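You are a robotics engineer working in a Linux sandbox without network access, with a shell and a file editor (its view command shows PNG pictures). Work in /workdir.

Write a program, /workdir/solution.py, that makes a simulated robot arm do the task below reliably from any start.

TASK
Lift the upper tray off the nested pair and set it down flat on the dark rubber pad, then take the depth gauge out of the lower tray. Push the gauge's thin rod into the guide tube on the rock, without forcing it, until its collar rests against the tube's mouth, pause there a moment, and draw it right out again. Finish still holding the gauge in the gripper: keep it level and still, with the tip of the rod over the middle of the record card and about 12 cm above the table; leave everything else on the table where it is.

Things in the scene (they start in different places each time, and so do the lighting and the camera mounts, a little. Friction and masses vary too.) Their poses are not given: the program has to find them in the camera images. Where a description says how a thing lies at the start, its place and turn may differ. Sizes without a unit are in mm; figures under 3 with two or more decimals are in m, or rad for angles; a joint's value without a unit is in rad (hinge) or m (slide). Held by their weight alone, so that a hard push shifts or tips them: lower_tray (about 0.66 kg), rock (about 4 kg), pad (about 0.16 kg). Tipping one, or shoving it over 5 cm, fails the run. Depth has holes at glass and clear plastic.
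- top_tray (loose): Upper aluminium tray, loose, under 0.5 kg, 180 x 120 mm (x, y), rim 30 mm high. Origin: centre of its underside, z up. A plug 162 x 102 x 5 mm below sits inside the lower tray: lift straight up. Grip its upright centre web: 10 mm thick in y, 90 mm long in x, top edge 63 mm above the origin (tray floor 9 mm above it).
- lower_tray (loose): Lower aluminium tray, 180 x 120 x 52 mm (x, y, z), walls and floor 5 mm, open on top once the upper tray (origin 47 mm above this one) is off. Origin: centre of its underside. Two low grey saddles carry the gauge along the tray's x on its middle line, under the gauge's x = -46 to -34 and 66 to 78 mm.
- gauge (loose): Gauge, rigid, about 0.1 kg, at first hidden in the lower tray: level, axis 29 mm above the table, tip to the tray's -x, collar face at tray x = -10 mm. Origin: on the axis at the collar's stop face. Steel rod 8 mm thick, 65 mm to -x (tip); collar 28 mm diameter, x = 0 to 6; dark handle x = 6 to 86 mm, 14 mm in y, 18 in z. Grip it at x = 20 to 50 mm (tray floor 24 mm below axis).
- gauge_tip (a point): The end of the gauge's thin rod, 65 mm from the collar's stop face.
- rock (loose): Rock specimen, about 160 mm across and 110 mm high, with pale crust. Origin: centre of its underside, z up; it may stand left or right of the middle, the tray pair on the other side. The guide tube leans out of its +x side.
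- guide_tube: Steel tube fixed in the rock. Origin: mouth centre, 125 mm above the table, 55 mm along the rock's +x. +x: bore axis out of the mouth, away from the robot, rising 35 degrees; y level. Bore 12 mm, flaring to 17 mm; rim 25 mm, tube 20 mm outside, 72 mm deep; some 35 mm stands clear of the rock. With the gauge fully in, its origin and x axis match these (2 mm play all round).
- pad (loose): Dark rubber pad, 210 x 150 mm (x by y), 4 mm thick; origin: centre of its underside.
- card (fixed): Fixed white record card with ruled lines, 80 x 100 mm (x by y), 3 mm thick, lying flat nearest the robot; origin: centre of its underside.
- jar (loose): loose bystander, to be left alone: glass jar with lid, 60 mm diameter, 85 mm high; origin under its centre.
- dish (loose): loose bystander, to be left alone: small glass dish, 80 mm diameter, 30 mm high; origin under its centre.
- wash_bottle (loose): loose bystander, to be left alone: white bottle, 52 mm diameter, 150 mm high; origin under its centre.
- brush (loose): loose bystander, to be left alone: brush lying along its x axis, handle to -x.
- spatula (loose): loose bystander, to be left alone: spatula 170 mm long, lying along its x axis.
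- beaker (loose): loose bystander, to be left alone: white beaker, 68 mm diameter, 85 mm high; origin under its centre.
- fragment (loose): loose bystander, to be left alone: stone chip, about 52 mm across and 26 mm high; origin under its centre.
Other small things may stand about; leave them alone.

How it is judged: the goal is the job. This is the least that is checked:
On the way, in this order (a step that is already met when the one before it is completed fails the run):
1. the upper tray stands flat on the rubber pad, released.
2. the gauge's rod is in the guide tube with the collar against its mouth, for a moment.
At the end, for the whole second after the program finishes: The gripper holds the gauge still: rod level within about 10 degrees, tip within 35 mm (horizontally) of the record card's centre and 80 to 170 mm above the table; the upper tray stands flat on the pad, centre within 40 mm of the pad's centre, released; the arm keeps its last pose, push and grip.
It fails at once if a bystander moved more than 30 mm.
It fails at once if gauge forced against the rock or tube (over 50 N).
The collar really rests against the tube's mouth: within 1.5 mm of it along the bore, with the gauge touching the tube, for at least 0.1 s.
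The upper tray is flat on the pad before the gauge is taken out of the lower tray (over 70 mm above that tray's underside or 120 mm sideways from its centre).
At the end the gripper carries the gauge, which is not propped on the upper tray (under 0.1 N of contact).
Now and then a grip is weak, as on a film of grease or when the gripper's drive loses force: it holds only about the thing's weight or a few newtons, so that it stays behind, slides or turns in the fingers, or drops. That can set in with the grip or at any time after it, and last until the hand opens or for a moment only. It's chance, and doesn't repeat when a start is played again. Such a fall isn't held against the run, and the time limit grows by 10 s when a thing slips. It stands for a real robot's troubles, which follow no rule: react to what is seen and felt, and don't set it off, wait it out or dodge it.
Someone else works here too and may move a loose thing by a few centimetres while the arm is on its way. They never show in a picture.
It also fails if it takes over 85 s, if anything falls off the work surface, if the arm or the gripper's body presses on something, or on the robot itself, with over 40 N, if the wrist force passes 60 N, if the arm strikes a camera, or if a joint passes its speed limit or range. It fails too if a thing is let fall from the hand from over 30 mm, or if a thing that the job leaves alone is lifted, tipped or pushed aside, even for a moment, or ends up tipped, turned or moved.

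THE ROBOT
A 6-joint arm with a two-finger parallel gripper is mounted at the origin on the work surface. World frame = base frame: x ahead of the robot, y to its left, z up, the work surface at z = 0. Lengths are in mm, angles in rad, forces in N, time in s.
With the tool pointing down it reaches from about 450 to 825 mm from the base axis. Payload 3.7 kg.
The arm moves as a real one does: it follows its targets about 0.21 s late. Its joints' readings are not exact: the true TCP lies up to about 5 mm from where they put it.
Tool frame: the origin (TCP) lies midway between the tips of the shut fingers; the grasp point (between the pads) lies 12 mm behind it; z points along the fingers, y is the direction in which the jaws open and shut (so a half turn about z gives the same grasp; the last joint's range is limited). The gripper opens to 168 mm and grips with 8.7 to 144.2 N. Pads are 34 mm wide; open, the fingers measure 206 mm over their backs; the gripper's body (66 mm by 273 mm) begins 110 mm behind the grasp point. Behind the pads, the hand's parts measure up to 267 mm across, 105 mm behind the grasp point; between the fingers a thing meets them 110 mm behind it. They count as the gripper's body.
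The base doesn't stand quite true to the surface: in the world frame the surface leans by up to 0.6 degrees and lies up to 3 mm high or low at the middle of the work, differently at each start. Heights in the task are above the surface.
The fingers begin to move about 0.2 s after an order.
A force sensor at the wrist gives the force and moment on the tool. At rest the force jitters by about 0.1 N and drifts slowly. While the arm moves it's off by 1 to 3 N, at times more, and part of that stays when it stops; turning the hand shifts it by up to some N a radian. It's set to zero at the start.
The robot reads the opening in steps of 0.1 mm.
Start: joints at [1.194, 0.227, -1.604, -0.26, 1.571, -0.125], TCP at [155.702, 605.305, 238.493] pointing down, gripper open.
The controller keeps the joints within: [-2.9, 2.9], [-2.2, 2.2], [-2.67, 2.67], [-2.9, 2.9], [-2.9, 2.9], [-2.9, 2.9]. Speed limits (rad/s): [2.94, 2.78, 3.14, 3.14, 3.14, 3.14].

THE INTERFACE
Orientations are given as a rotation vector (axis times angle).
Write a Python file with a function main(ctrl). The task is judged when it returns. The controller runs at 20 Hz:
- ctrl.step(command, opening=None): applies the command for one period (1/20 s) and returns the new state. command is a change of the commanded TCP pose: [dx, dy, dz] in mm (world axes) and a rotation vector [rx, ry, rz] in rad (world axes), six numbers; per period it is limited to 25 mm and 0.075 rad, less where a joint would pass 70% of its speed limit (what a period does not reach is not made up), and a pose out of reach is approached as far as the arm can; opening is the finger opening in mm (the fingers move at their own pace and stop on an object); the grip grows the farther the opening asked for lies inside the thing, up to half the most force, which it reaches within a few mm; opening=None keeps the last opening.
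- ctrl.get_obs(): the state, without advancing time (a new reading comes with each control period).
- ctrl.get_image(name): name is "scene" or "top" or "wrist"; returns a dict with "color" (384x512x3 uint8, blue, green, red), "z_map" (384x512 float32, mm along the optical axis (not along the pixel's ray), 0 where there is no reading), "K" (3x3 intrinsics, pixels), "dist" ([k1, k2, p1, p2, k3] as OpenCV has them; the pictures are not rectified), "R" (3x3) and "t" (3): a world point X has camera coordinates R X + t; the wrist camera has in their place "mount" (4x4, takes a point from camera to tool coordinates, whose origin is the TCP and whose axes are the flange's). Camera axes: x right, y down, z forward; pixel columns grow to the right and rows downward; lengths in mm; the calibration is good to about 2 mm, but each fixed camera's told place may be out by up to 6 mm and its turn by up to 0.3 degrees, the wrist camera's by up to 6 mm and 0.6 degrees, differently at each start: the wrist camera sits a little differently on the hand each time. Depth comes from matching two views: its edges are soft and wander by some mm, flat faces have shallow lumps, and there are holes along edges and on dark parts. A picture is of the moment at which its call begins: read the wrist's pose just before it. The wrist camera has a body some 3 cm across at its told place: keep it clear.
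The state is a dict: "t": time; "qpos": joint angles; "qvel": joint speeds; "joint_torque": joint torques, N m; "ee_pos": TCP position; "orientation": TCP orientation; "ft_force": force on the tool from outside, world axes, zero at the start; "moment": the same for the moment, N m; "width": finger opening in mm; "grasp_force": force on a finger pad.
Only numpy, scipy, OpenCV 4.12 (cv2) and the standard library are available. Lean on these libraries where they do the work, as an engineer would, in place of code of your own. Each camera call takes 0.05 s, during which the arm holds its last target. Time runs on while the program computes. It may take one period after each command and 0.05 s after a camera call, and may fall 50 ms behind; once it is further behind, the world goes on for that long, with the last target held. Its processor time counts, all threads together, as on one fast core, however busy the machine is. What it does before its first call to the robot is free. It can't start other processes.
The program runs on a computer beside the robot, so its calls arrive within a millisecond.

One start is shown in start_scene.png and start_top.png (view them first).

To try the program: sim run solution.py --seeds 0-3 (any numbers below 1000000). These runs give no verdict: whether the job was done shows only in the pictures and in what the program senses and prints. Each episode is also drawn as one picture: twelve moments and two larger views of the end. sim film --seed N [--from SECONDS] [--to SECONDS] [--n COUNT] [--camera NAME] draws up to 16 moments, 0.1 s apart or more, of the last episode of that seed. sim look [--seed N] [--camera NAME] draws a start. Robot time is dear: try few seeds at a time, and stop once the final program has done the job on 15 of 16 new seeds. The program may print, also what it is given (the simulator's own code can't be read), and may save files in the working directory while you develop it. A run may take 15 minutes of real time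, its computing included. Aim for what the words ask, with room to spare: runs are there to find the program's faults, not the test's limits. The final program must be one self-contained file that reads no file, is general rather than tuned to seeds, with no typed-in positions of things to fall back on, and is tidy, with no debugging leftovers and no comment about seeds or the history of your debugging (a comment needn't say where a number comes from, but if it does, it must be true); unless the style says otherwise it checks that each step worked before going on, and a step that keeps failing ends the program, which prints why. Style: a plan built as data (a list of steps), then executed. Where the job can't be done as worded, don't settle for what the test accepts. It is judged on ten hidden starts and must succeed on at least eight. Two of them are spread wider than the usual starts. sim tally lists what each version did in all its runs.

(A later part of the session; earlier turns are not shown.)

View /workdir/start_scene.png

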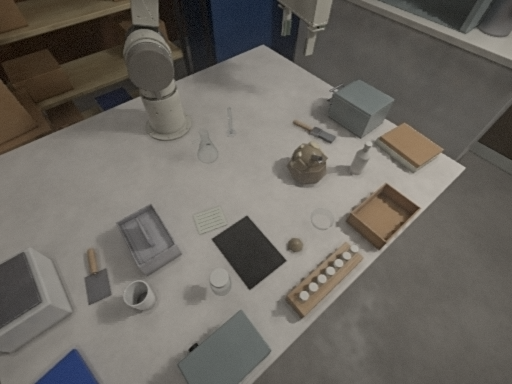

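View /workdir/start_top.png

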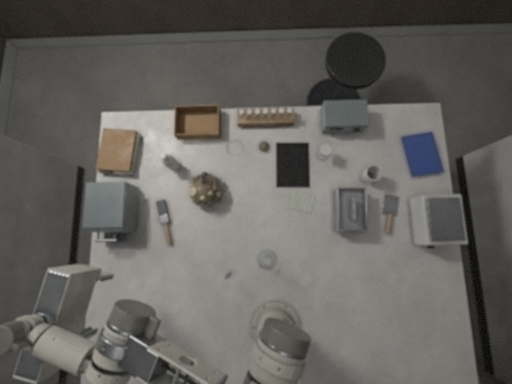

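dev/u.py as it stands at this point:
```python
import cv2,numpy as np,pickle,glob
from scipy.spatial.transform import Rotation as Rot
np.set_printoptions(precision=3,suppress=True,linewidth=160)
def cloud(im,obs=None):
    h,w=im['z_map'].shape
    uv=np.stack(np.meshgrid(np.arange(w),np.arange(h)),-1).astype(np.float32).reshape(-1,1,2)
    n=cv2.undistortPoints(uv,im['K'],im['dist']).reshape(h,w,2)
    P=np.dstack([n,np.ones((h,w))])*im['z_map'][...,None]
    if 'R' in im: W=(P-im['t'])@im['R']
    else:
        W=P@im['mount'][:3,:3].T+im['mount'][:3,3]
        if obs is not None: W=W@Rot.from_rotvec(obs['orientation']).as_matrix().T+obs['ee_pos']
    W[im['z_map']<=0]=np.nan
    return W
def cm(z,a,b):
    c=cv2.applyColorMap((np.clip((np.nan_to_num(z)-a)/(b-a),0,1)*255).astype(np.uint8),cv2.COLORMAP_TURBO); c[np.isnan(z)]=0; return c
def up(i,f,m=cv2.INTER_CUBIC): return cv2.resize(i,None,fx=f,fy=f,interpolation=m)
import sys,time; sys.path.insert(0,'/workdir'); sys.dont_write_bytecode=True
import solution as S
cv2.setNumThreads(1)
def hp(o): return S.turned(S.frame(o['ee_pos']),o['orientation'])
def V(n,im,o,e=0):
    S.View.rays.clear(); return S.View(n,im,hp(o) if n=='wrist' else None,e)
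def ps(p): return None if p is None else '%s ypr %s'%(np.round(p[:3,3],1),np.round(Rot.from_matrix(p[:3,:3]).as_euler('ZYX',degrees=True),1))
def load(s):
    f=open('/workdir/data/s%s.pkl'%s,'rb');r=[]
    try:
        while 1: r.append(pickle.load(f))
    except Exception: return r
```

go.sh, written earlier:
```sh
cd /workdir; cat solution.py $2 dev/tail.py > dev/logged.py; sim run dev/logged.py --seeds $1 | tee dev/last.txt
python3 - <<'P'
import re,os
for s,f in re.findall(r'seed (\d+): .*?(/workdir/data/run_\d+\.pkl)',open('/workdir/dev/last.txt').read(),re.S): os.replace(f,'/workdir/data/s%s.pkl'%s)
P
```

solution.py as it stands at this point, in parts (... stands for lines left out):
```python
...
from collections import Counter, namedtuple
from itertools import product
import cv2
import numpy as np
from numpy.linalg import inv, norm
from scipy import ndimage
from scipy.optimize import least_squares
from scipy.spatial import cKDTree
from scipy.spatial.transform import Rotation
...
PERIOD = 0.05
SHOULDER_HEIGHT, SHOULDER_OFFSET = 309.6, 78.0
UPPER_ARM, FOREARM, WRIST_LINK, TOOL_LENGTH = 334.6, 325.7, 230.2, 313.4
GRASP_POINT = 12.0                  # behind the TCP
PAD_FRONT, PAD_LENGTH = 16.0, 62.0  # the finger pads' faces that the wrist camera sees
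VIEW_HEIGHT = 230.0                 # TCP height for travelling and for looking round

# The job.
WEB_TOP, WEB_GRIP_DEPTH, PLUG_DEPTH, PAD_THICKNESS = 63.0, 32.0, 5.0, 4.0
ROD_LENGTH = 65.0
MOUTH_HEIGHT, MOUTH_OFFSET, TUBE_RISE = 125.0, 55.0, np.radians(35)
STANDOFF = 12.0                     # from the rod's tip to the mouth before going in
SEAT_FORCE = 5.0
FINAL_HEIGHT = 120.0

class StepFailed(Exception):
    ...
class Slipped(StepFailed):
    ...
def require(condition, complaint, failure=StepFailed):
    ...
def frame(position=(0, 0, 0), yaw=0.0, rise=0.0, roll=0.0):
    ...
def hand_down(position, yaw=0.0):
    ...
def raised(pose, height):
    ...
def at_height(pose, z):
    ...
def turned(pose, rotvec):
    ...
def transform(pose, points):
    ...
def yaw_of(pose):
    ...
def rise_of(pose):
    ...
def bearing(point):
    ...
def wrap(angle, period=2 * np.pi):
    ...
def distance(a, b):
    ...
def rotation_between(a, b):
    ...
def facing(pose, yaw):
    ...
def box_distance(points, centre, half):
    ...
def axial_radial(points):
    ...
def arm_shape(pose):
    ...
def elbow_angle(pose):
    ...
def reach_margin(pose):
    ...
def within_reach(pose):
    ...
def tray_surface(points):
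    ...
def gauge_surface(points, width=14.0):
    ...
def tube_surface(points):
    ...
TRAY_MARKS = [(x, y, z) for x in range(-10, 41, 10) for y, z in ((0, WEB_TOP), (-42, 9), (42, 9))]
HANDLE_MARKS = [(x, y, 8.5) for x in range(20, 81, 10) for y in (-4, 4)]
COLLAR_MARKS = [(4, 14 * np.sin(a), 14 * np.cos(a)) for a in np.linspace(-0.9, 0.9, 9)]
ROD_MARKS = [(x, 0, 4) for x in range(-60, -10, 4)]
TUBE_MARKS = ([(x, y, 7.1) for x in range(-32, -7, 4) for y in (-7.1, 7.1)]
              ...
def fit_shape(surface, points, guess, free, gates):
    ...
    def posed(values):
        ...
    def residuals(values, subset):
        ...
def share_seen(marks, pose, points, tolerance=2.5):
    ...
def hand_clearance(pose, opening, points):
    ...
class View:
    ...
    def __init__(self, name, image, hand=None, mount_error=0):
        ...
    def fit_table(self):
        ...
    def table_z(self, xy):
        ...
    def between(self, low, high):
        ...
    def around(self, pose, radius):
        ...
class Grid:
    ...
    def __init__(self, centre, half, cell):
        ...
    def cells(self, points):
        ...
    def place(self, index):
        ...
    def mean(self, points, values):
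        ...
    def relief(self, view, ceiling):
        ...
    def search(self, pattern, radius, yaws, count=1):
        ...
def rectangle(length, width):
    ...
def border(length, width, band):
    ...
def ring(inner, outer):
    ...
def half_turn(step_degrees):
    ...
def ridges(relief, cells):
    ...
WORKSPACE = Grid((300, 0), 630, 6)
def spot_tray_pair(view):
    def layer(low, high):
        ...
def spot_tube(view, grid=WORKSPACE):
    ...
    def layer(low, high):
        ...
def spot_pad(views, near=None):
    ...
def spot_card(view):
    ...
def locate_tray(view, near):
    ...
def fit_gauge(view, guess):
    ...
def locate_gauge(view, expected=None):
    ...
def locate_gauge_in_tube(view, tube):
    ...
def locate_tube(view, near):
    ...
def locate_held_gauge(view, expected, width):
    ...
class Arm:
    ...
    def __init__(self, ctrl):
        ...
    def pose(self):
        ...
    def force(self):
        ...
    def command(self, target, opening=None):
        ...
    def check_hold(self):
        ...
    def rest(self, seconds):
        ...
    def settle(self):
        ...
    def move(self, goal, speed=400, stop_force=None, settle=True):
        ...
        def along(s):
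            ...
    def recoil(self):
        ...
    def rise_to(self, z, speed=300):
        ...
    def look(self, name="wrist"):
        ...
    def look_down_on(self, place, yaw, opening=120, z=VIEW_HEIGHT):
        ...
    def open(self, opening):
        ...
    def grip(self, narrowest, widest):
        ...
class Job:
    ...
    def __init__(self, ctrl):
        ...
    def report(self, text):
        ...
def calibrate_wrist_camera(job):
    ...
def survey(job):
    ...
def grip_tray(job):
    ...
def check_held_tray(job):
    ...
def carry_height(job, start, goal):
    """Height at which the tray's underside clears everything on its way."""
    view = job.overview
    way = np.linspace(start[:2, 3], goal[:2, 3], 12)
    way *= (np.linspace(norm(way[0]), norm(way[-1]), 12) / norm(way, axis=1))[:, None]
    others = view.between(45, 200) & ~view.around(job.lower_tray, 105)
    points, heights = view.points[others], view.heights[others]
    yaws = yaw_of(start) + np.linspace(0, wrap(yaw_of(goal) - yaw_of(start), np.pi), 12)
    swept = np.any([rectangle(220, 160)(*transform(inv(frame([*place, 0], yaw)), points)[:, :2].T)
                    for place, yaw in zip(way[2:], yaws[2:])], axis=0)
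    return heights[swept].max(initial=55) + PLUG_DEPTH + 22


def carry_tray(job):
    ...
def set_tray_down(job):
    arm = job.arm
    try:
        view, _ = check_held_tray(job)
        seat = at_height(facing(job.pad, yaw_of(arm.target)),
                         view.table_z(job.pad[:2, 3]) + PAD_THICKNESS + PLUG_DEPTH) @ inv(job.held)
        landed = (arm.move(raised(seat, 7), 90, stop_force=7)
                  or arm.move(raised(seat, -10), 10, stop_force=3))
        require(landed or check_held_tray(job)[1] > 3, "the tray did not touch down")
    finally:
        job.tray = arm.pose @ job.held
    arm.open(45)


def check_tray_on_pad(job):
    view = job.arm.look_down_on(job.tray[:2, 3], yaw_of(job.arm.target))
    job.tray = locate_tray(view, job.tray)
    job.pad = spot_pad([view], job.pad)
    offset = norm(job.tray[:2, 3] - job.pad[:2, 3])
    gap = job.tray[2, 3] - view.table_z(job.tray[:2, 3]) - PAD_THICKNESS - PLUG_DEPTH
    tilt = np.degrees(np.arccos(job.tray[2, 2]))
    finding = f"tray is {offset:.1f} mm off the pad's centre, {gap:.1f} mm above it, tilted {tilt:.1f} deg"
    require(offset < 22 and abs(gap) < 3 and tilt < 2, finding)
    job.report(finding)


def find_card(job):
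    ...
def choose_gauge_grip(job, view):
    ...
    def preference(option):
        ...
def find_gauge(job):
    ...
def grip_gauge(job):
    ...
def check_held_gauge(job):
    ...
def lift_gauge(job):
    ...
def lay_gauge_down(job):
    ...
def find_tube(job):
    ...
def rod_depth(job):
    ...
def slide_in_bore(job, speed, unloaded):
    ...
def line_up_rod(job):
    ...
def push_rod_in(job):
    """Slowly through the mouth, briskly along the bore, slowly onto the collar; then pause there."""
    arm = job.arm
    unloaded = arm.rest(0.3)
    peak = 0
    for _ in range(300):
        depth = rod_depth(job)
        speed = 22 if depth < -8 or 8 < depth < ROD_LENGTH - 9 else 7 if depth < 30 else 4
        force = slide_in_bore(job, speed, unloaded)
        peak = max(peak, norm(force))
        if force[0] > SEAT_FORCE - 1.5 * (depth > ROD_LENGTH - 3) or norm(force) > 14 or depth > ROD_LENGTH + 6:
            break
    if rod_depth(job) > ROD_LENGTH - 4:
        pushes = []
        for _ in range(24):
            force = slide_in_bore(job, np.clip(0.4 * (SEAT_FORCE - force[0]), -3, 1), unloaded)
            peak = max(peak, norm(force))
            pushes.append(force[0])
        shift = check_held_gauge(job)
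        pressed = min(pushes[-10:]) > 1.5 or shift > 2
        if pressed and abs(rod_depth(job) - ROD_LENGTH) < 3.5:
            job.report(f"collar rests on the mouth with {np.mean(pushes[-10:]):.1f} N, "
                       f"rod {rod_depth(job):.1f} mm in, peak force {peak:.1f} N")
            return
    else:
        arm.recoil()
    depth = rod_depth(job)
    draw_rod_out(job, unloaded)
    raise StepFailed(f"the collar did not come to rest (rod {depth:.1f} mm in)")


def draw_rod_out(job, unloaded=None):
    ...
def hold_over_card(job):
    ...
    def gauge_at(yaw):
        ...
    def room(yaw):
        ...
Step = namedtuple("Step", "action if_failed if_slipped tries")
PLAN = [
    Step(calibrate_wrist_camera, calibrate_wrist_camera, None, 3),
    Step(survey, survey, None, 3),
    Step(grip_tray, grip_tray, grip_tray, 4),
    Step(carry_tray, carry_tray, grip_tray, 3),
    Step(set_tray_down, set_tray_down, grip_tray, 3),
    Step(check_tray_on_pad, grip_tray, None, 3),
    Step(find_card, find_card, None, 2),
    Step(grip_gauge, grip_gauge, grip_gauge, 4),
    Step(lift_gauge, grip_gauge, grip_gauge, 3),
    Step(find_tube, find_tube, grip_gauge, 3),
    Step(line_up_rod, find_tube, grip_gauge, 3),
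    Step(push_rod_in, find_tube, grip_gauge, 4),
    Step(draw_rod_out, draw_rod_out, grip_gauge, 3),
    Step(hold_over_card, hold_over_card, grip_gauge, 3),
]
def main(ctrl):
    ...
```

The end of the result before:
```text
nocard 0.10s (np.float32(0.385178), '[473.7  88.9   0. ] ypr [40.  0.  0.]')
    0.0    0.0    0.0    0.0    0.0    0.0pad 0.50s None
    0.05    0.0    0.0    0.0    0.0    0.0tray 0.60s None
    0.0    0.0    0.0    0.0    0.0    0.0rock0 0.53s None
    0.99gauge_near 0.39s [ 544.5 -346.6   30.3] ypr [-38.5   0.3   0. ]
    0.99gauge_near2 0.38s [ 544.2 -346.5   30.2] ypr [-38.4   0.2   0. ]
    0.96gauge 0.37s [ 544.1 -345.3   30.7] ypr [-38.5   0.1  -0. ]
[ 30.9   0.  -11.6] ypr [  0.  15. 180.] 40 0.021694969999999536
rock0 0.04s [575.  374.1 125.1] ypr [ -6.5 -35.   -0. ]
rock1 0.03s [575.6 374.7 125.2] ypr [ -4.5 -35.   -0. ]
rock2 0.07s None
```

```bash
cd /workdir; bash dev/go.sh 0-1
```

```text
seed 0: ran (43.23 s, 1.93 s of it while the program computed)
  peaks (forces smoothed over 0.04 s; joint_speed as a share of its limit): {'wrist_N': 17.5, 'joint_speed': 0.27}
  printed:
    /workdir/data/run_885973410.pkl
      0.0 s  wrist camera is off by [-3.6  0.6 -5.8] mm
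      0.0 s  done: calibrate wrist camera
      0.1 s  done: survey
      7.0 s  done: grip tray
     10.5 s  done: carry tray
     14.3 s  done: set tray down
     16.2 s  FAILED: check tray on pad: tray is 2.5 mm off the pad's centre, -5.0 mm above it, tilted 1.1 deg
     21.2 s  done: grip tray
     23.3 s  done: carry tray
     27.0 s  done: set tray down
     28.9 s  FAILED: check tray on pad: tray is 5.8 mm off the pad's centre, -4.9 mm above it, tilted 0.9 deg
     33.8 s  done: grip tray
     36.1 s  done: carry tray
     39.8 s  done: set tray down
     41.6 s  FAILED: check tray on pad: tray is 2.6 mm off the pad's centre, -5.0 mm above it, tilted 0.9 deg
     41.6 s  giving up: 'check tray on pad' failed 3 times
seed 1: ran (45.76 s, 1.91 s of it while the program computed)
  peaks (forces smoothed over 0.04 s; joint_speed as a share of its limit): {'wrist_N': 15.16, 'joint_speed': 0.28}
  printed:
    /workdir/data/run_885971826.pkl
      0.0 s  wrist camera is off by [-2.6 -4.8 -5.3] mm
      0.0 s  done: calibrate wrist camera
      0.1 s  done: survey
      8.1 s  done: grip tray
     12.2 s  done: carry tray
     16.4 s  done: set tray down
     18.3 s  FAILED: check tray on pad: tray is 10.5 mm off the pad's centre, -5.0 mm above it, tilted 0.5 deg
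     23.4 s  done: grip tray
     25.6 s  done: carry tray
     29.4 s  done: set tray down
     31.6 s  FAILED: check tray on pad: tray is 4.0 mm off the pad's centre, -5.0 mm above it, tilted 0.5 deg
     36.1 s  done: grip tray
     38.3 s  done: carry tray
     42.0 s  done: set tray down
     44.2 s  FAILED: check tray on pad: tray is 1.7 mm off the pad's centre, -5.0 mm above it, tilted 0.6 deg
     44.2 s  giving up: 'check tray on pad' failed 3 times
seed 0 drawn, picture: /workdir/pics/film_5_0.png
seed 1 drawn, picture: /workdir/pics/film_5_1.png
2 run
```

```bash
cd /workdir; python3 - <<'E'
s=open('solution.py').read()
s=s.replace("WEB_TOP, WEB_GRIP_DEPTH, PLUG_DEPTH, PAD_THICKNESS = 63.0, 32.0, 5.0, 4.0","WEB_TOP, WEB_GRIP_DEPTH, PAD_THICKNESS = 63.0, 32.0, 4.0")
s=s.replace(" + PLUG_DEPTH + 22"," + 22").replace(" + PLUG_DEPTH","").replace(" - PLUG_DEPTH","").replace("tilt < 2,","tilt < 2.5,")
open('solution.py','w').write(s)
E
cat > dev/tr.py <<'E'
from u import *
a,b=float(sys.argv[2]),float(sys.argv[3]);k=int(sys.argv[4]) if len(sys.argv)>4 else 1;i=0
for r in load(sys.argv[1]):
    if r[0]=='step' and a<=r[3]['t']<=b:
        o=r[3];i+=1
        if i%k==0: print('%.2f'%o['t'],np.round(r[1][:3],2),np.round(o['ee_pos'],1),np.round(o['ft_force'],1),np.round(o['moment'],2),'%.1f %.1f'%(o['width'],o['grasp_force']))
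    if r[0]=='img' and a<=r[3]['t']<=b: print('   img',r[1],r[3]['t'],r[4][-2:])
    if r[0]=='rep' and a<=r[2]<=b: print('>>>',r[1],*['\n      %s %s'%(k_,ps(v)) for k_,v in r[3].items() if k_ in('held','tube','gauge')])
E
bash dev/go.sh 0-1
```

```text
seed 0: ran (47.72 s, 1.37 s of it while the program computed)
  peaks (forces smoothed over 0.04 s; joint_speed as a share of its limit): {'wrist_N': 17.05, 'joint_speed': 0.49}
  printed:
    /workdir/data/run_886652417.pkl
      0.0 s  wrist camera is off by [-3.6  0.6 -5.8] mm
      0.0 s  done: calibrate wrist camera
      0.1 s  done: survey
      7.0 s  done: grip tray
     10.5 s  done: carry tray
     13.8 s  done: set tray down
     15.7 s  tray is 2.6 mm off the pad's centre, -0.0 mm above it, tilted 1.0 deg
     15.7 s  done: check tray on pad
     17.6 s  done: find card
     24.2 s  done: grip gauge
     25.9 s  done: lift gauge
     29.7 s  two views of the tube agree to 1.1 mm and 0.2 deg
     29.7 s  done: find tube
     31.8 s  done: line up rod
     38.9 s  collar rests on the mouth with 7.2 N, rod 63.4 mm in, peak force 7.4 N
     38.9 s  done: push rod in
     42.1 s  done: draw rod out
     46.4 s  tip is 0.5 mm from the card's centre, 120 mm up, rod 0.3 deg off level
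     46.4 s  done: hold over card
seed 1: ran (51.03 s, 1.93 s of it while the program computed)
  peaks (forces smoothed over 0.04 s; joint_speed as a share of its limit): {'wrist_N': 14.36, 'joint_speed': 0.38}
  printed:
    /workdir/data/run_886652498.pkl
      0.0 s  wrist camera is off by [-2.6 -4.8 -5.3] mm
      0.0 s  done: calibrate wrist camera
      0.1 s  done: survey
      8.1 s  done: grip tray
     12.1 s  done: carry tray
     15.8 s  done: set tray down
     18.0 s  tray is 10.6 mm off the pad's centre, 0.1 mm above it, tilted 0.5 deg
     18.0 s  done: check tray on pad
     20.0 s  done: find card
     27.0 s  done: grip gauge
     28.8 s  done: lift gauge
     33.1 s  two views of the tube agree to 0.6 mm and 0.4 deg
     33.1 s  done: find tube
     35.2 s  done: line up rod
     42.3 s  collar rests on the mouth with 7.2 N, rod 63.7 mm in, peak force 7.5 N
     42.3 s  done: push rod in
     46.1 s  done: draw rod out
     49.7 s  tip is 1.3 mm from the card's centre, 120 mm up, rod -0.0 deg off level
     49.7 s  done: hold over card
seed 0 drawn, picture: /workdir/pics/film_7_0.png
seed 1 drawn, picture: /workdir/pics/film_7_1.png
2 run
```

View /workdir/pics/film_7_0.png

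```bash
cd /workdir/dev; python3 tr.py 0 6 8.3 2; python3 tr.py 0 11.5 14 2; python3 tr.py 0 22.8 25.4 2; python3 tr.py 0 31 42.5 3; sim film --seed 0 --from 31 --to 42 --n 8 --camera wrist
```

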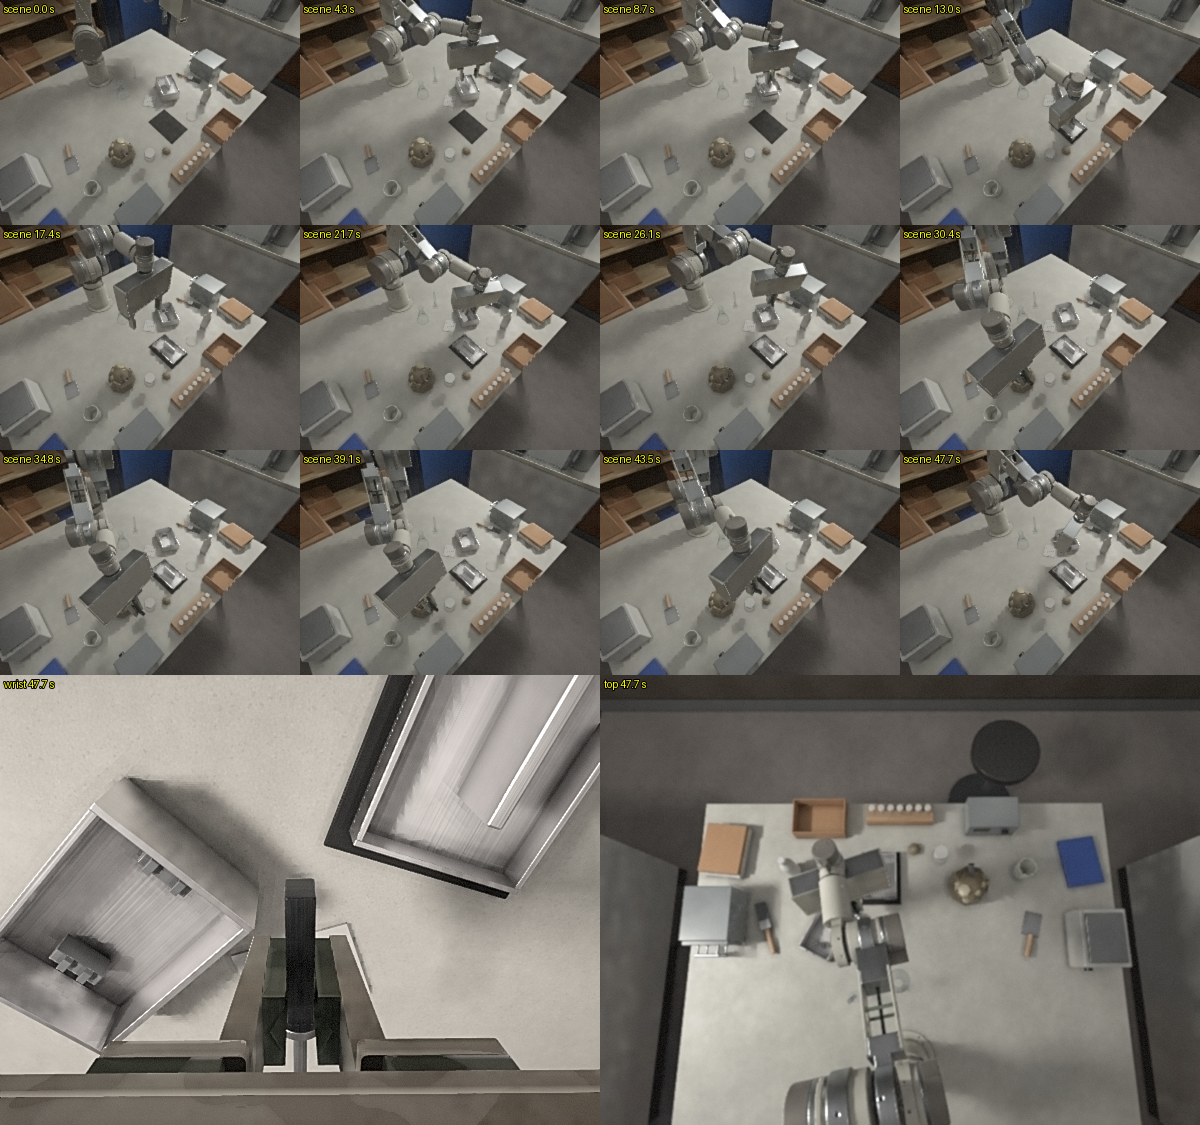

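```text
6.09 [0. 0. 0.] [451.2 294.   84.5] [ 1.  -1.4 -0.9] [-0.07 -0.04 -0.01] 49.9 0.0
6.19 [0. 0. 0.] [451.7 294.2  84.3] [ 0.8 -1.7 -0.2] [-0.06 -0.04 -0.01] 49.9 0.0
6.29 [0. 0. 0.] [452.2 294.4  84.6] [ 0.8 -1.8  0. ] [-0.06 -0.05 -0.02] 49.9 0.0
6.39 [0. 0. 0.] [452.2 294.4  84.5] [ 0.9 -1.7 -0. ] [-0.07 -0.04 -0.03] 49.9 0.0
6.49 [0. 0. 0.] [452.1 294.4  84.2] [ 0.8 -1.6 -0.2] [-0.07 -0.03 -0.01] 49.9 0.0
6.59 [0. 0. 0.] [452.  294.3  83.9] [ 0.8 -1.6 -0.2] [-0.07 -0.03 -0.03] 46.6 0.0
6.69 [0. 0. 0.] [451.9 294.3  83.8] [ 1.  -1.6 -0. ] [-0.06 -0.04 -0.01] 33.1 0.0
6.79 [0. 0. 0.] [451.9 294.3  83.7] [ 0.9 -1.6 -0.1] [-0.07 -0.04 -0.01] 17.8 0.0
6.89 [0. 0. 0.] [452.1 294.3  83.9] [-0.2 -2.2  2.9] [0.09 0.13 0.03] 9.8 72.0
6.99 [0. 0. 0.] [452.1 294.3  83.9] [ 0.7 -1.6  2.5] [ 0.19 -0.07  0.01] 9.8 72.0
>>> done: grip tray 
      tube [ 672.4 -225.7  125.5] ypr [ 12.4 -35.    0. ] 
      held [ 0. -0. 31.] ypr [   0.    0. -180.]
7.09 [0.   0.   0.11] [452.1 294.3  83.9] [ 0.5 -1.6  2.3] [ 0.19 -0.07  0.02] 9.8 72.0
7.19 [0.   0.   1.94] [452.1 294.3  83.9] [ 0.7 -1.7  2.4] [ 0.18 -0.09  0.01] 9.8 72.0
7.29 [0.  0.  2.8] [451.6 294.1  83.9] [ 1.6 -0.9  2.3] [ 0.41 -0.58 -0.03] 9.8 72.0
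7.39 [0.   0.   1.94] [450.1 293.4  85.5] [ 0.1 -1.7 -4. ] [-0.09  0.04 -0.02] 9.8 72.0
7.49 [0.   0.   0.11] [450.8 293.7  90.8] [ 0.7 -1.4 -2.8] [-0.07 -0.04 -0.02] 9.8 72.0
7.59 [0. 0. 0.] [452.1 294.3  95.9] [ 1.2 -1.4 -2.5] [-0.04 -0.09 -0.02] 9.8 72.0
7.69 [0. 0. 0.] [452.2 294.4  97.5] [ 1.  -1.4 -2.8] [-0.05 -0.05 -0.02] 9.8 72.0
7.79 [0. 0. 0.] [451.7 294.1  97.3] [ 0.9 -1.4 -3.6] [-0.06 -0.04 -0.02] 9.8 72.0
   img wrist 7.8417 ['carry_tray', 'check_held_tray']
7.94 [0.   0.   0.11] [451.7 294.1  97.2] [ 1.  -1.4 -3.3] [-0.06 -0.05 -0.01] 9.8 72.0
8.04 [0.   0.   2.13] [451.6 294.1  97.3] [ 0.9 -1.4 -3.6] [-0.06 -0.05 -0.01] 9.8 72.0
8.14 [0.   0.   3.41] [451.3 294.   97.9] [ 0.7 -1.7 -4.1] [-0.06 -0.04 -0.01] 9.8 72.0
8.24 [0.   0.   2.13] [451.2 293.9 101.4] [ 0.8 -1.6 -4. ] [-0.06 -0.02 -0.02] 9.8 72.0
11.59 [ 0.    0.   -1.14] [663.3  93.4  60.3] [ 0.7 -0.8 -3.3] [-0.04 -0.04 -0.01] 9.8 72.0
11.69 [0. 0. 0.] [662.8  93.4  52.6] [ 0.8 -1.8 -3.8] [-0.05 -0.02 -0.  ] 9.8 72.0
11.79 [0. 0. 0.] [662.6  93.4  48.8] [ 0.8 -1.2 -4.4] [-0.04 -0.   -0.02] 9.8 72.0
11.89 [0. 0. 0.] [663.3  93.4  48.6] [ 1.2 -1.4 -3.7] [-0.05 -0.02 -0.02] 9.8 72.0
11.99 [0. 0. 0.] [663.8  93.4  49. ] [ 1.2 -1.  -3.2] [-0.06 -0.03 -0.01] 9.8 72.0
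12.09 [ 0.    0.   -0.03] [663.8  93.4  48.9] [ 1.3 -1.  -3.3] [-0.05 -0.02 -0.01] 9.8 72.0
12.19 [ 0.    0.   -0.45] [663.7  93.4  48.5] [ 1.  -1.1 -3.4] [-0.05 -0.02 -0.01] 9.8 72.0
12.29 [ 0.   0.  -0.5] [663.6  93.4  48. ] [ 0.9 -0.9 -3.3] [-0.04 -0.01 -0.  ] 9.8 72.0
12.39 [ 0.   0.  -0.5] [663.6  93.4  47.2] [ 0.8 -0.9 -3.3] [-0.03 -0.01 -0.  ] 9.8 72.0
12.49 [ 0.   0.  -0.5] [663.5  93.4  46.2] [ 0.9 -0.7 -3.2] [-0.05 -0.02 -0.01] 9.8 72.0
12.59 [ 0.   0.  -0.5] [663.4  93.4  45.1] [ 0.9 -0.8 -3.3] [-0.04 -0.03 -0.03] 9.8 72.0
12.69 [ 0.   0.  -0.5] [663.4  93.4  44.1] [ 0.9 -1.1 -3.3] [-0.03 -0.01 -0.01] 9.8 72.0
12.79 [ 0.   0.  -0.5] [663.4  93.4  43.1] [ 0.9 -0.8 -3.3] [-0.05 -0.02 -0.01] 9.8 72.0
12.89 [ 0.   0.  -0.5] [663.4  93.4  42.1] [ 0.9 -1.1 -3.3] [-0.04 -0.03 -0.01] 9.8 72.0
12.99 [ 0.   0.  -0.5] [663.4  93.4  41.1] [ 1.  -1.4 -3.1] [-0.04 -0.02 -0.02] 9.8 72.0
13.09 [ 0.   0.  -0.5] [663.5  93.3  40.3] [-1.3 -3.   3.4] [-0.37  0.91  0.09] 9.8 72.0
13.19 [0. 0. 0.] [664.   93.4  40.1] [-8.1 -2.5 16.1] [-0.01  3.01  0.1 ] 9.8 72.1
13.29 [0. 0. 0.] [664.   93.4  40.2] [-2.2 -2.2  9.2] [0.08 1.32 0.11] 9.8 72.1
13.39 [0. 0. 0.] [664.   93.4  40.2] [ 2.4 -1.7  4.4] [0.1  0.03 0.01] 9.8 72.0
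13.49 [0. 0. 0.] [663.9  93.4  40.3] [ 3.5 -1.4  2.5] [ 0.09 -0.5  -0.1 ] 9.8 72.0
13.59 [0. 0. 0.] [663.5  93.4  40.1] [ 0.9 -1.1 -0.1] [-0.05 -0.01 -0.01] 13.1 0.0
13.69 [0. 0. 0.] [663.3  93.4  40. ] [ 1.  -1.1  0.1] [-0.06 -0.03 -0.01] 26.7 0.0
13.79 [0. 0. 0.] [663.3  93.4  40.2] [ 0.8 -1.3 -0. ] [-0.06 -0.02 -0.01] 40.9 0.0
>>> done: set tray down 
      tube [ 672.4 -225.7  125.5] ypr [ 12.4 -35.    0. ] 
      held [-0.5 -0.  31.8] ypr [   0.    -0.5 -180. ]
13.89 [0.   0.   0.14] [663.5  93.5  40.5] [ 1.  -1.1  0. ] [-0.06 -0.03 -0.  ] 44.5 0.0
13.99 [0.   0.   3.33] [663.6  93.7  40.7] [ 0.8 -1.1  0.2] [-0.04 -0.03 -0.  ] 45.0 0.0
22.87 [-0.53  0.28 -2.21] [474.4 281.8  43.3] [ 1.4 -0.9 -0.4] [-0.4  -0.67 -0.01] 40.0 0.0
22.97 [-0.53  0.28 -2.21] [473.1 282.3  38.5] [ 0.  -1.6 -0.6] [-0.41 -0.68 -0.01] 40.0 0.0
23.07 [-0.52  0.28 -2.18] [472.  282.9  34.1] [ 0.2 -1.6  0.5] [-0.41 -0.68 -0.02] 40.0 0.0
23.17 [-0.18  0.1  -0.76] [471.  283.4  29.9] [ 0.3 -1.2 -0.3] [-0.4  -0.69 -0.01] 40.0 0.0
23.27 [ 0.  0. -0.] [469.9 283.8  26. ] [ 0.4 -1.6 -0.5] [-0.4  -0.68 -0.01] 40.0 0.0
23.37 [0. 0. 0.] [469.3 284.1  23.8] [ 0.8 -1.3 -0.5] [-0.41 -0.67 -0.01] 40.0 0.0
23.47 [0. 0. 0.] [469.4 284.2  23.5] [ 0.8 -1.7 -0.4] [-0.4  -0.67 -0.02] 40.0 0.0
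23.57 [0. 0. 0.] [469.7 284.3  23.6] [ 1.  -1.6 -0.2] [-0.4  -0.68 -0.02] 40.0 0.0
23.67 [0. 0. 0.] [469.7 284.3  23.6] [ 0.7 -1.6 -0.3] [-0.41 -0.67 -0.01] 40.0 0.0
23.77 [0. 0. 0.] [469.6 284.3  23.4] [ 0.8 -1.5 -0.2] [-0.4  -0.67 -0.01] 40.0 0.0
23.87 [0. 0. 0.] [469.5 284.3  23.3] [ 0.7 -1.6 -0.3] [-0.42 -0.67 -0.01] 30.4 0.0
23.97 [0. 0. 0.] [469.5 284.3  23.2] [-0.1 -2.6  0.9] [-0.69 -0.32  0.13] 15.5 0.9
24.07 [0. 0. 0.] [469.5 284.3  23.2] [ 0.6 -1.7  0.1] [-0.43 -0.63  0.02] 13.7 72.1
24.17 [0. 0. 0.] [469.5 284.3  23.2] [ 0.7 -1.7  0. ] [-0.43 -0.63  0.01] 13.7 72.1
>>> done: grip gauge 
      gauge [442.  298.4  34.3] ypr [-28.    0.1   0. ] 
      tube [ 672.4 -225.7  125.5] ypr [ 12.4 -35.    0. ] 
      held [-32.8   0.   -3.2] ypr [  0.  15. 180.]
24.27 [0.   0.   0.93] [469.5 284.3  23.2] [ 0.7 -1.7  0.1] [-0.42 -0.64  0.02] 13.7 72.1
24.37 [0.   0.   2.89] [469.4 284.3  23.2] [ 1.3 -1.4 -0.3] [-0.4  -0.77 -0.02] 13.7 72.1
24.47 [0.   0.   2.07] [468.  283.9  23.9] [ 0.1 -2.  -2. ] [-0.46 -0.72  0.  ] 13.7 72.1
24.57 [0.   0.   0.11] [468.  283.9  28.1] [ 0.9 -1.5 -0.8] [-0.43 -0.71 -0.  ] 13.7 72.1
24.67 [0. 0. 0.] [469.7 284.4  33.2] [ 0.6 -1.2 -0. ] [-0.4  -0.72 -0.02] 13.7 72.1
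24.77 [0. 0. 0.] [470.  284.5  35.1] [ 0.6 -1.6 -0.6] [-0.4  -0.71 -0.01] 13.7 72.1
24.87 [0. 0. 0.] [469.4 284.3  35. ] [ 0.6 -1.6 -1.3] [-0.43 -0.71 -0.01] 13.7 72.1
24.97 [0. 0. 0.] [469.3 284.3  34.9] [ 0.6 -1.5 -1. ] [-0.43 -0.71  0.  ] 13.7 72.1
   img wrist 24.9667 ['lift_gauge', 'check_held_gauge']
25.12 [0.   0.   1.35] [469.3 284.3  34.9] [ 0.7 -1.7 -1.1] [-0.43 -0.72 -0.  ] 13.7 72.1
25.22 [0.   0.   6.24] [469.  284.2  35.1] [ 1.  -1.8 -1.5] [-0.43 -0.75 -0.  ] 13.7 72.1
25.32 [ 0.    0.   11.31] [468.  283.9  38.1] [ 0.4 -2.  -3. ] [-0.45 -0.78 -0.01] 13.7 72.1
31.12 [ 0.    0.   -4.27] [ 770.8 -217.5  206.4] [ 0.9 -1.3  0.7] [-0.18  0.89 -0.02] 13.7 72.1
31.27 [ 0.    0.   -1.07] [ 770.1 -216.8  192.1] [ 1.  -0.1 -1.6] [-0.2   0.96 -0.02] 13.7 72.1
31.42 [0. 0. 0.] [ 769.7 -216.3  182.1] [ 0.8 -1.2 -1.4] [-0.2   0.99 -0.01] 13.7 72.1
31.57 [0. 0. 0.] [ 770.3 -216.4  181.2] [ 0.9 -0.9  0.2] [-0.19  0.93 -0.01] 13.7 72.1
   img wrist 31.6667 ['line_up_rod', 'check_held_gauge']
31.77 [-0.36 -0.31 -1.38] [ 770.5 -216.5  181.4] [ 0.9 -0.7 -0.2] [-0.19  0.95 -0.01] 13.7 72.1
>>> done: line up rod 
      gauge [442.  298.4  34.3] ypr [-28.    0.1   0. ] 
      tube [ 676.7 -230.8  127.2] ypr [  8.5 -35.    0. ] 
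      held [-32.5   0.   -2.5] ypr [  0.  15. 180.]
31.92 [0. 0. 0.] [ 770.3 -216.4  180.6] [ 0.8 -0.8 -0.3] [-0.19  0.94 -0.02] 13.7 72.1
32.07 [0. 0. 0.] [ 770.1 -216.2  179.3] [ 1.  -0.7 -0.3] [-0.19  0.95 -0.02] 13.7 72.1
32.22 [-0.89 -0.13 -0.63] [ 769.9 -216.1  179. ] [ 1.3 -0.8  0.3] [-0.18  0.89 -0.01] 13.7 72.1
32.37 [-0.89 -0.13 -0.63] [ 767.8 -216.3  176.5] [ 0.8 -0.8 -0.3] [-0.19  0.95 -0.02] 13.7 72.1
32.52 [-0.28 -0.04 -0.2 ] [ 765.3 -217.2  175.4] [ 0.8 -0.8 -0.4] [-0.2   0.96 -0.02] 13.7 72.1
32.67 [-0.28 -0.04 -0.2 ] [ 763.7 -217.7  174.8] [ 0.9 -1.2 -0.3] [-0.2   0.95 -0.03] 13.7 72.1
32.82 [-0.28 -0.04 -0.2 ] [ 762.6 -217.8  174. ] [ 1. -1.  0.] [-0.19  0.94 -0.02] 13.7 72.1
32.97 [-0.28 -0.04 -0.2 ] [ 761.7 -217.9  173.4] [ 0.9 -1.  -0.2] [-0.19  0.94 -0.02] 13.7 72.1
33.12 [-0.28 -0.04 -0.2 ] [ 760.9 -218.   172.8] [ 1.1 -0.6 -0.1] [-0.19  0.93 -0.02] 13.7 72.1
33.27 [-0.28 -0.04 -0.2 ] [ 760.  -218.2  172.2] [ 1.3 -0.8 -0.1] [-0.19  0.94 -0.01] 13.7 72.1
33.42 [-0.28 -0.04 -0.2 ] [ 759.2 -218.3  171.6] [ 1.  -0.9 -0.2] [-0.19  0.94 -0.02] 13.7 72.1
33.57 [-0.28 -0.04 -0.2 ] [ 758.3 -218.4  171. ] [ 1.1 -0.8 -0.2] [-0.2   0.95 -0.01] 13.7 72.1
33.72 [-0.28 -0.04 -0.2 ] [ 757.5 -218.6  170.4] [ 1.1 -0.8 -0.3] [-0.19  0.94 -0.02] 13.7 72.1
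33.87 [-0.28 -0.04 -0.2 ] [ 756.6 -218.7  169.8] [ 1.1 -0.9 -0.1] [-0.19  0.94 -0.01] 13.7 72.1
34.02 [-0.28 -0.04 -0.2 ] [ 755.8 -218.8  169.2] [ 0.8 -0.9  0.1] [-0.19  0.95 -0.02] 13.7 72.1
34.17 [-0.28 -0.04 -0.2 ] [ 754.9 -218.9  168.6] [ 0.8 -1.  -0.3] [-0.19  0.95 -0.01] 13.7 72.1
34.32 [-0.28 -0.04 -0.2 ] [ 754.1 -219.1  168. ] [ 1.  -1.  -0.6] [-0.19  0.94 -0.02] 13.7 72.1
34.47 [-0.89 -0.13 -0.63] [ 753.1 -219.2  167.3] [ 1.3 -0.9 -0.2] [-0.2   0.91 -0.02] 13.7 72.1
34.62 [-0.89 -0.13 -0.63] [ 751.  -219.5  165.7] [ 0.7 -0.9 -0.1] [-0.19  0.93 -0.02] 13.7 72.1
34.77 [-0.89 -0.13 -0.63] [ 748.4 -219.9  164. ] [ 1.2 -0.6 -0.1] [-0.2   0.94 -0.02] 13.7 72.1
34.92 [-0.89 -0.13 -0.63] [ 745.8 -220.4  162.1] [ 0.8 -0.5 -0.4] [-0.2   0.93 -0.03] 13.7 72.1
35.07 [-0.89 -0.13 -0.63] [ 743.1 -220.7  160.2] [ 1.  -1.  -0.6] [-0.19  0.94 -0.02] 13.7 72.1
35.22 [-0.89 -0.13 -0.63] [ 740.4 -221.1  158.4] [ 0.8 -0.9 -0.1] [-0.19  0.94 -0.01] 13.7 72.1
35.37 [-0.89 -0.13 -0.63] [ 737.8 -221.5  156.5] [ 1.2 -0.8  0.1] [-0.2   0.94 -0.01] 13.7 72.1
35.52 [-0.89 -0.13 -0.63] [ 735.1 -221.9  154.6] [ 1.  -1.  -0.1] [-0.2   0.94 -0.01] 13.7 72.1
35.67 [-0.89 -0.13 -0.63] [ 732.4 -222.3  152.7] [ 1.  -0.9 -0.1] [-0.19  0.94 -0.02] 13.7 72.1
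35.82 [-0.89 -0.13 -0.63] [ 729.8 -222.7  150.8] [ 1.  -0.7 -0.5] [-0.19  0.95 -0.01] 13.7 72.1
35.97 [-0.89 -0.13 -0.63] [ 727.1 -223.1  148.9] [ 1.  -0.9  0. ] [-0.2   0.94 -0.01] 13.7 72.1
36.12 [-0.89 -0.13 -0.63] [ 724.4 -223.5  147. ] [ 0.8 -1.  -0.1] [-0.2   0.93 -0.01] 13.7 72.1
36.27 [-0.89 -0.13 -0.63] [ 721.7 -223.9  145.1] [ 0.6 -0.9 -0.3] [-0.19  0.94 -0.02] 13.7 72.1
36.42 [-0.89 -0.13 -0.63] [ 719.1 -224.3  143.2] [ 0.5 -0.5 -0.4] [-0.19  0.95 -0.01] 13.7 72.1
36.57 [-0.89 -0.13 -0.63] [ 716.4 -224.7  141.3] [ 1.  -0.6 -0.1] [-0.2   0.94 -0.01] 13.7 72.1
36.72 [-0.16 -0.02 -0.11] [ 713.7 -225.1  139.4] [ 0.8 -0.9 -0.4] [-0.19  0.95 -0.01] 13.7 72.1
36.87 [-0.16 -0.02 -0.11] [ 711.6 -225.5  137.9] [ 0.6 -1.  -0.3] [-0.19  0.96 -0.01] 13.7 72.1
37.02 [-0.16 -0.02 -0.11] [ 710.7 -225.6  137.3] [ 1.3 -0.8 -0.2] [-0.19  0.94 -0.02] 13.7 72.1
37.17 [-0.16 -0.02 -0.11] [ 710.2 -225.6  136.9] [ 1.  -0.9 -0.2] [-0.2   0.93 -0.02] 13.7 72.1
37.32 [-0.16 -0.02 -0.11] [ 709.6 -225.7  136.5] [ 1.  -1.1 -0.2] [-0.19  0.94 -0.02] 13.7 72.1
37.47 [-0.16 -0.02 -0.11] [ 709.2 -225.8  136.2] [ 1.9 -0.8  0.4] [-0.18  0.64 -0.04] 13.7 72.1
37.62 [-0.16 -0.02 -0.11] [ 709.  -225.7  136.4] [ 4.  -0.8  1.2] [-0.12  0.04 -0.06] 13.7 72.1
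37.77 [0.01 0.   0.01] [ 708.9 -225.6  136.5] [ 6.7 -0.7  2.9] [-0.03 -0.87 -0.09] 13.7 72.1
37.92 [0.03 0.01 0.02] [ 708.8 -225.6  136.6] [ 7.3 -0.5  3.2] [-0.01 -1.02 -0.09] 13.7 72.1
38.07 [0.04 0.01 0.02] [ 708.8 -225.6  136.6] [ 7.3 -0.4  3.2] [-0.01 -1.   -0.08] 13.7 72.1
38.22 [0.04 0.01 0.02] [ 708.8 -225.6  136.6] [ 7.4 -0.6  3.2] [-0.01 -1.01 -0.09] 13.7 72.1
38.37 [0.04 0.01 0.02] [ 708.8 -225.6  136.6] [ 7.5 -0.6  3.2] [-0.01 -1.01 -0.09] 13.7 72.1
38.52 [0.04 0.01 0.02] [ 708.8 -225.6  136.6] [ 7.3 -0.5  3.2] [ 0.   -1.01 -0.08] 13.7 72.1
38.67 [0.04 0.01 0.02] [ 708.8 -225.6  136.6] [ 7.3 -0.5  3.2] [-0.   -1.02 -0.09] 13.7 72.1
38.82 [0.04 0.01 0.02] [ 708.8 -225.6  136.6] [ 7.3 -0.4  3.1] [ 0.   -1.   -0.09] 13.7 72.1
   img wrist 38.8667 ['push_rod_in', 'check_held_gauge']
>>> collar rests on the mouth with 7.2 N, rod 63.4 mm in, peak force 7.4 N 
      gauge [442.  298.4  34.3] ypr [-28.    0.1   0. ] 
      tube [ 676.7 -230.8  127.2] ypr [  8.5 -35.    0. ] 
      held [-32.2   0.   -2.5] ypr [  0.   15.1 180. ]
>>> done: push rod in 
      gauge [442.  298.4  34.3] ypr [-28.    0.1   0. ] 
      tube [ 676.7 -230.8  127.2] ypr [  8.5 -35.    0. ] 
      held [-32.2   0.   -2.5] ypr [  0.   15.1 180. ]
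39.02 [0.41 0.06 0.29] [ 708.9 -225.6  136.6] [6.  0.1 2.7] [ 0.13 -0.63 -0.03] 13.7 72.1
39.17 [0.41 0.06 0.29] [ 708.9 -225.8  136.6] [2.4 0.1 0.9] [0.02 0.39 0.01] 13.7 72.1
39.32 [0. 0. 0.] [ 709.7 -226.4  136.9] [ 0.9 -1.  -0.3] [-0.2   0.92 -0.02] 13.7 72.1
39.47 [0. 0. 0.] [ 710.6 -225.9  137.1] [ 0.8 -0.7 -0.2] [-0.18  0.94 -0.02] 13.7 72.1
39.62 [0. 0. 0.] [ 710.8 -225.6  137.3] [ 1.2 -0.7 -0. ] [-0.19  0.94 -0.02] 13.7 72.1
39.77 [0.65 0.1  0.46] [ 711.  -225.6  137.4] [ 0.8 -0.8 -0.2] [-0.19  0.95 -0.01] 13.7 72.1
39.92 [1.62 0.24 1.15] [ 711.8 -225.5  137.9] [ 0.9 -0.8 -0.4] [-0.2   0.99 -0.02] 13.7 72.1
40.07 [1.82 0.27 1.29] [ 714.9 -225.   140.2] [ 0.3 -0.8 -0.7] [-0.2   0.98 -0.01] 13.7 72.1
40.22 [1.82 0.27 1.29] [ 719.9 -224.2  143.7] [ 0.6 -0.8  0. ] [-0.2   0.95 -0.02] 13.7 72.1
40.37 [1.82 0.27 1.29] [ 725.2 -223.3  147.4] [ 0.7 -0.7 -0.4] [-0.2   0.95 -0.02] 13.7 72.1
40.52 [1.82 0.27 1.29] [ 730.6 -222.6  151.2] [ 1.2 -1.1  0. ] [-0.2   0.94 -0.01] 13.7 72.1
40.67 [1.82 0.27 1.29] [ 736.  -221.8  155. ] [ 1.  -1.3 -0.4] [-0.19  0.94 -0.01] 13.7 72.1
40.82 [1.82 0.27 1.29] [ 741.4 -221.   158.9] [ 0.8 -0.7 -0.2] [-0.2   0.95 -0.  ] 13.7 72.1
40.97 [1.82 0.27 1.29] [ 746.9 -220.2  162.8] [ 1.  -1.3 -0.5] [-0.19  0.94 -0.02] 13.7 72.1
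41.12 [1.82 0.27 1.29] [ 752.4 -219.3  166.6] [ 0.5 -0.6 -0.3] [-0.19  0.94 -0.02] 13.7 72.1
41.27 [1.82 0.27 1.29] [ 757.8 -218.5  170.5] [ 1.2 -1.1 -0.4] [-0.19  0.95 -0.01] 13.7 72.1
41.42 [1.82 0.27 1.29] [ 763.3 -217.7  174.4] [ 1.3 -1.  -0.9] [-0.19  0.95 -0.01] 13.7 72.1
41.57 [1.82 0.27 1.29] [ 768.8 -216.9  178.3] [ 1.  -1.3 -0. ] [-0.19  0.94 -0.02] 13.7 72.1
41.72 [0. 0. 0.] [ 774.2 -216.1  182.1] [ 1.3 -1.  -0.2] [-0.18  0.9  -0.01] 13.7 72.1
41.87 [0. 0. 0.] [ 777.1 -215.5  183.9] [ 1.  -0.8  0. ] [-0.19  0.91 -0.01] 13.7 72.1
42.02 [0. 0. 0.] [ 777.5 -215.5  184.5] [ 1.  -0.9 -0.5] [-0.2   0.95 -0.01] 13.7 72.1
   img wrist 42.1167 ['draw_rod_out', 'check_held_gauge']
>>> done: draw rod out 
      gauge [442.  298.4  34.3] ypr [-28.    0.1   0. ] 
      tube [ 676.7 -230.8  127.2] ypr [  8.5 -35.    0. ] 
      held [-32.6   0.   -2.7] ypr [  0.   14.8 180. ]
42.22 [0.   0.   0.14] [ 777.8 -215.6  184.8] [ 1.  -0.8 -0.3] [-0.19  0.94 -0.02] 13.7 72.1
42.37 [0.   0.   4.75] [ 777.7 -215.5  184.6] [ 1.  -1.  -0.4] [-0.2   0.94 -0.01] 13.7 72.1
picture: /workdir/dev/pics/part_0_0.png
```

View /workdir/dev/pics/part_0_0.png

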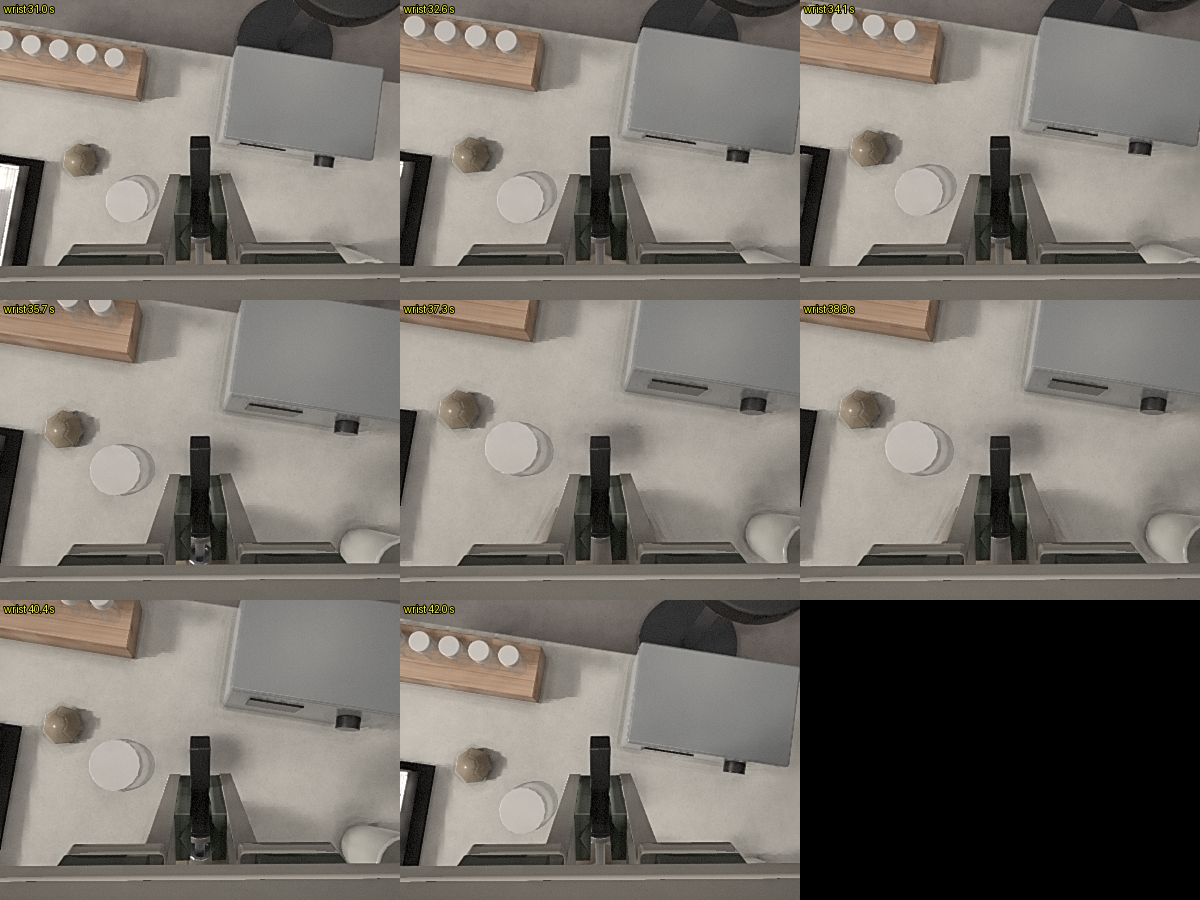

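```bash
cd /workdir; sed -i 's/if rod_depth(job) > ROD_LENGTH - 4:/if rod_depth(job) > ROD_LENGTH - 4.5:/; s/abs(rod_depth(job) - ROD_LENGTH) < 3.5/abs(rod_depth(job) - ROD_LENGTH) < 4.5/' solution.py; bash dev/go.sh 3,10,15,23 | grep -v "done: \|data/run"
```

```text
seed 3: ran (48.33 s, 1.32 s of it while the program computed)
  peaks (forces smoothed over 0.04 s; joint_speed as a share of its limit): {'wrist_N': 9.09, 'joint_speed': 0.38}; upsets: ['pad was moved 25 mm at 2.5 s']
  printed:
      0.0 s  wrist camera is off by [-0.5 -1.  -5.9] mm
     17.0 s  tray is 2.4 mm off the pad's centre, 0.0 mm above it, tilted 0.9 deg
     31.4 s  two views of the tube agree to 0.7 mm and 0.6 deg
     40.4 s  collar rests on the mouth with 7.0 N, rod 63.2 mm in, peak force 7.1 N
     47.0 s  tip is 0.3 mm from the card's centre, 120 mm up, rod -0.0 deg off level
seed 10: ran (48.92 s, 1.27 s of it while the program computed)
  peaks (forces smoothed over 0.04 s; joint_speed as a share of its limit): {'wrist_N': 21.62, 'joint_speed': 0.37}
  printed:
      0.0 s  wrist camera is off by [-4.  -4.7 -0.6] mm
     14.9 s  tray is 2.2 mm off the pad's centre, 0.2 mm above it, tilted 0.7 deg
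     31.7 s  two views of the tube agree to 1.2 mm and 1.7 deg
     41.0 s  collar rests on the mouth with 7.1 N, rod 64.1 mm in, peak force 7.2 N
     47.6 s  tip is 0.2 mm from the card's centre, 121 mm up, rod -0.1 deg off level
seed 15: ran (48.15 s, 1.35 s of it while the program computed)
  peaks (forces smoothed over 0.04 s; joint_speed as a share of its limit): {'wrist_N': 22.15, 'joint_speed': 0.41}
  printed:
      0.0 s  wrist camera is off by [-0.5 -6.6 -7.2] mm
     15.5 s  tray is 6.2 mm off the pad's centre, 0.1 mm above it, tilted 0.7 deg
     30.2 s  two views of the tube agree to 0.4 mm and 0.3 deg
     39.2 s  collar rests on the mouth with 6.9 N, rod 63.1 mm in, peak force 7.1 N
     46.8 s  tip is 0.4 mm from the card's centre, 121 mm up, rod 0.0 deg off level
seed 23: ran (47.76 s, 1.46 s of it while the program computed)
  peaks (forces smoothed over 0.04 s; joint_speed as a share of its limit): {'wrist_N': 19.02, 'joint_speed': 0.36}; upsets: ['pad was moved 27 mm at 3.2 s']
  printed:
      0.0 s  wrist camera is off by [-2.1 -0.2 -8.7] mm
     15.2 s  tray is 7.9 mm off the pad's centre, 0.1 mm above it, tilted 0.1 deg
     30.4 s  two views of the tube agree to 1.1 mm and 0.7 deg
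     39.7 s  collar rests on the mouth with 7.7 N, rod 63.1 mm in, peak force 8.1 N
     46.4 s  tip is 0.7 mm from the card's centre, 121 mm up, rod 0.1 deg off level
seed 3 drawn, picture: /workdir/pics/film_11_3.png
seed 10 drawn, picture: /workdir/pics/film_11_10.png
seed 15 drawn, picture: /workdir/pics/film_11_15.png
seed 23 drawn, picture: /workdir/pics/film_11_23.png
4 run
```

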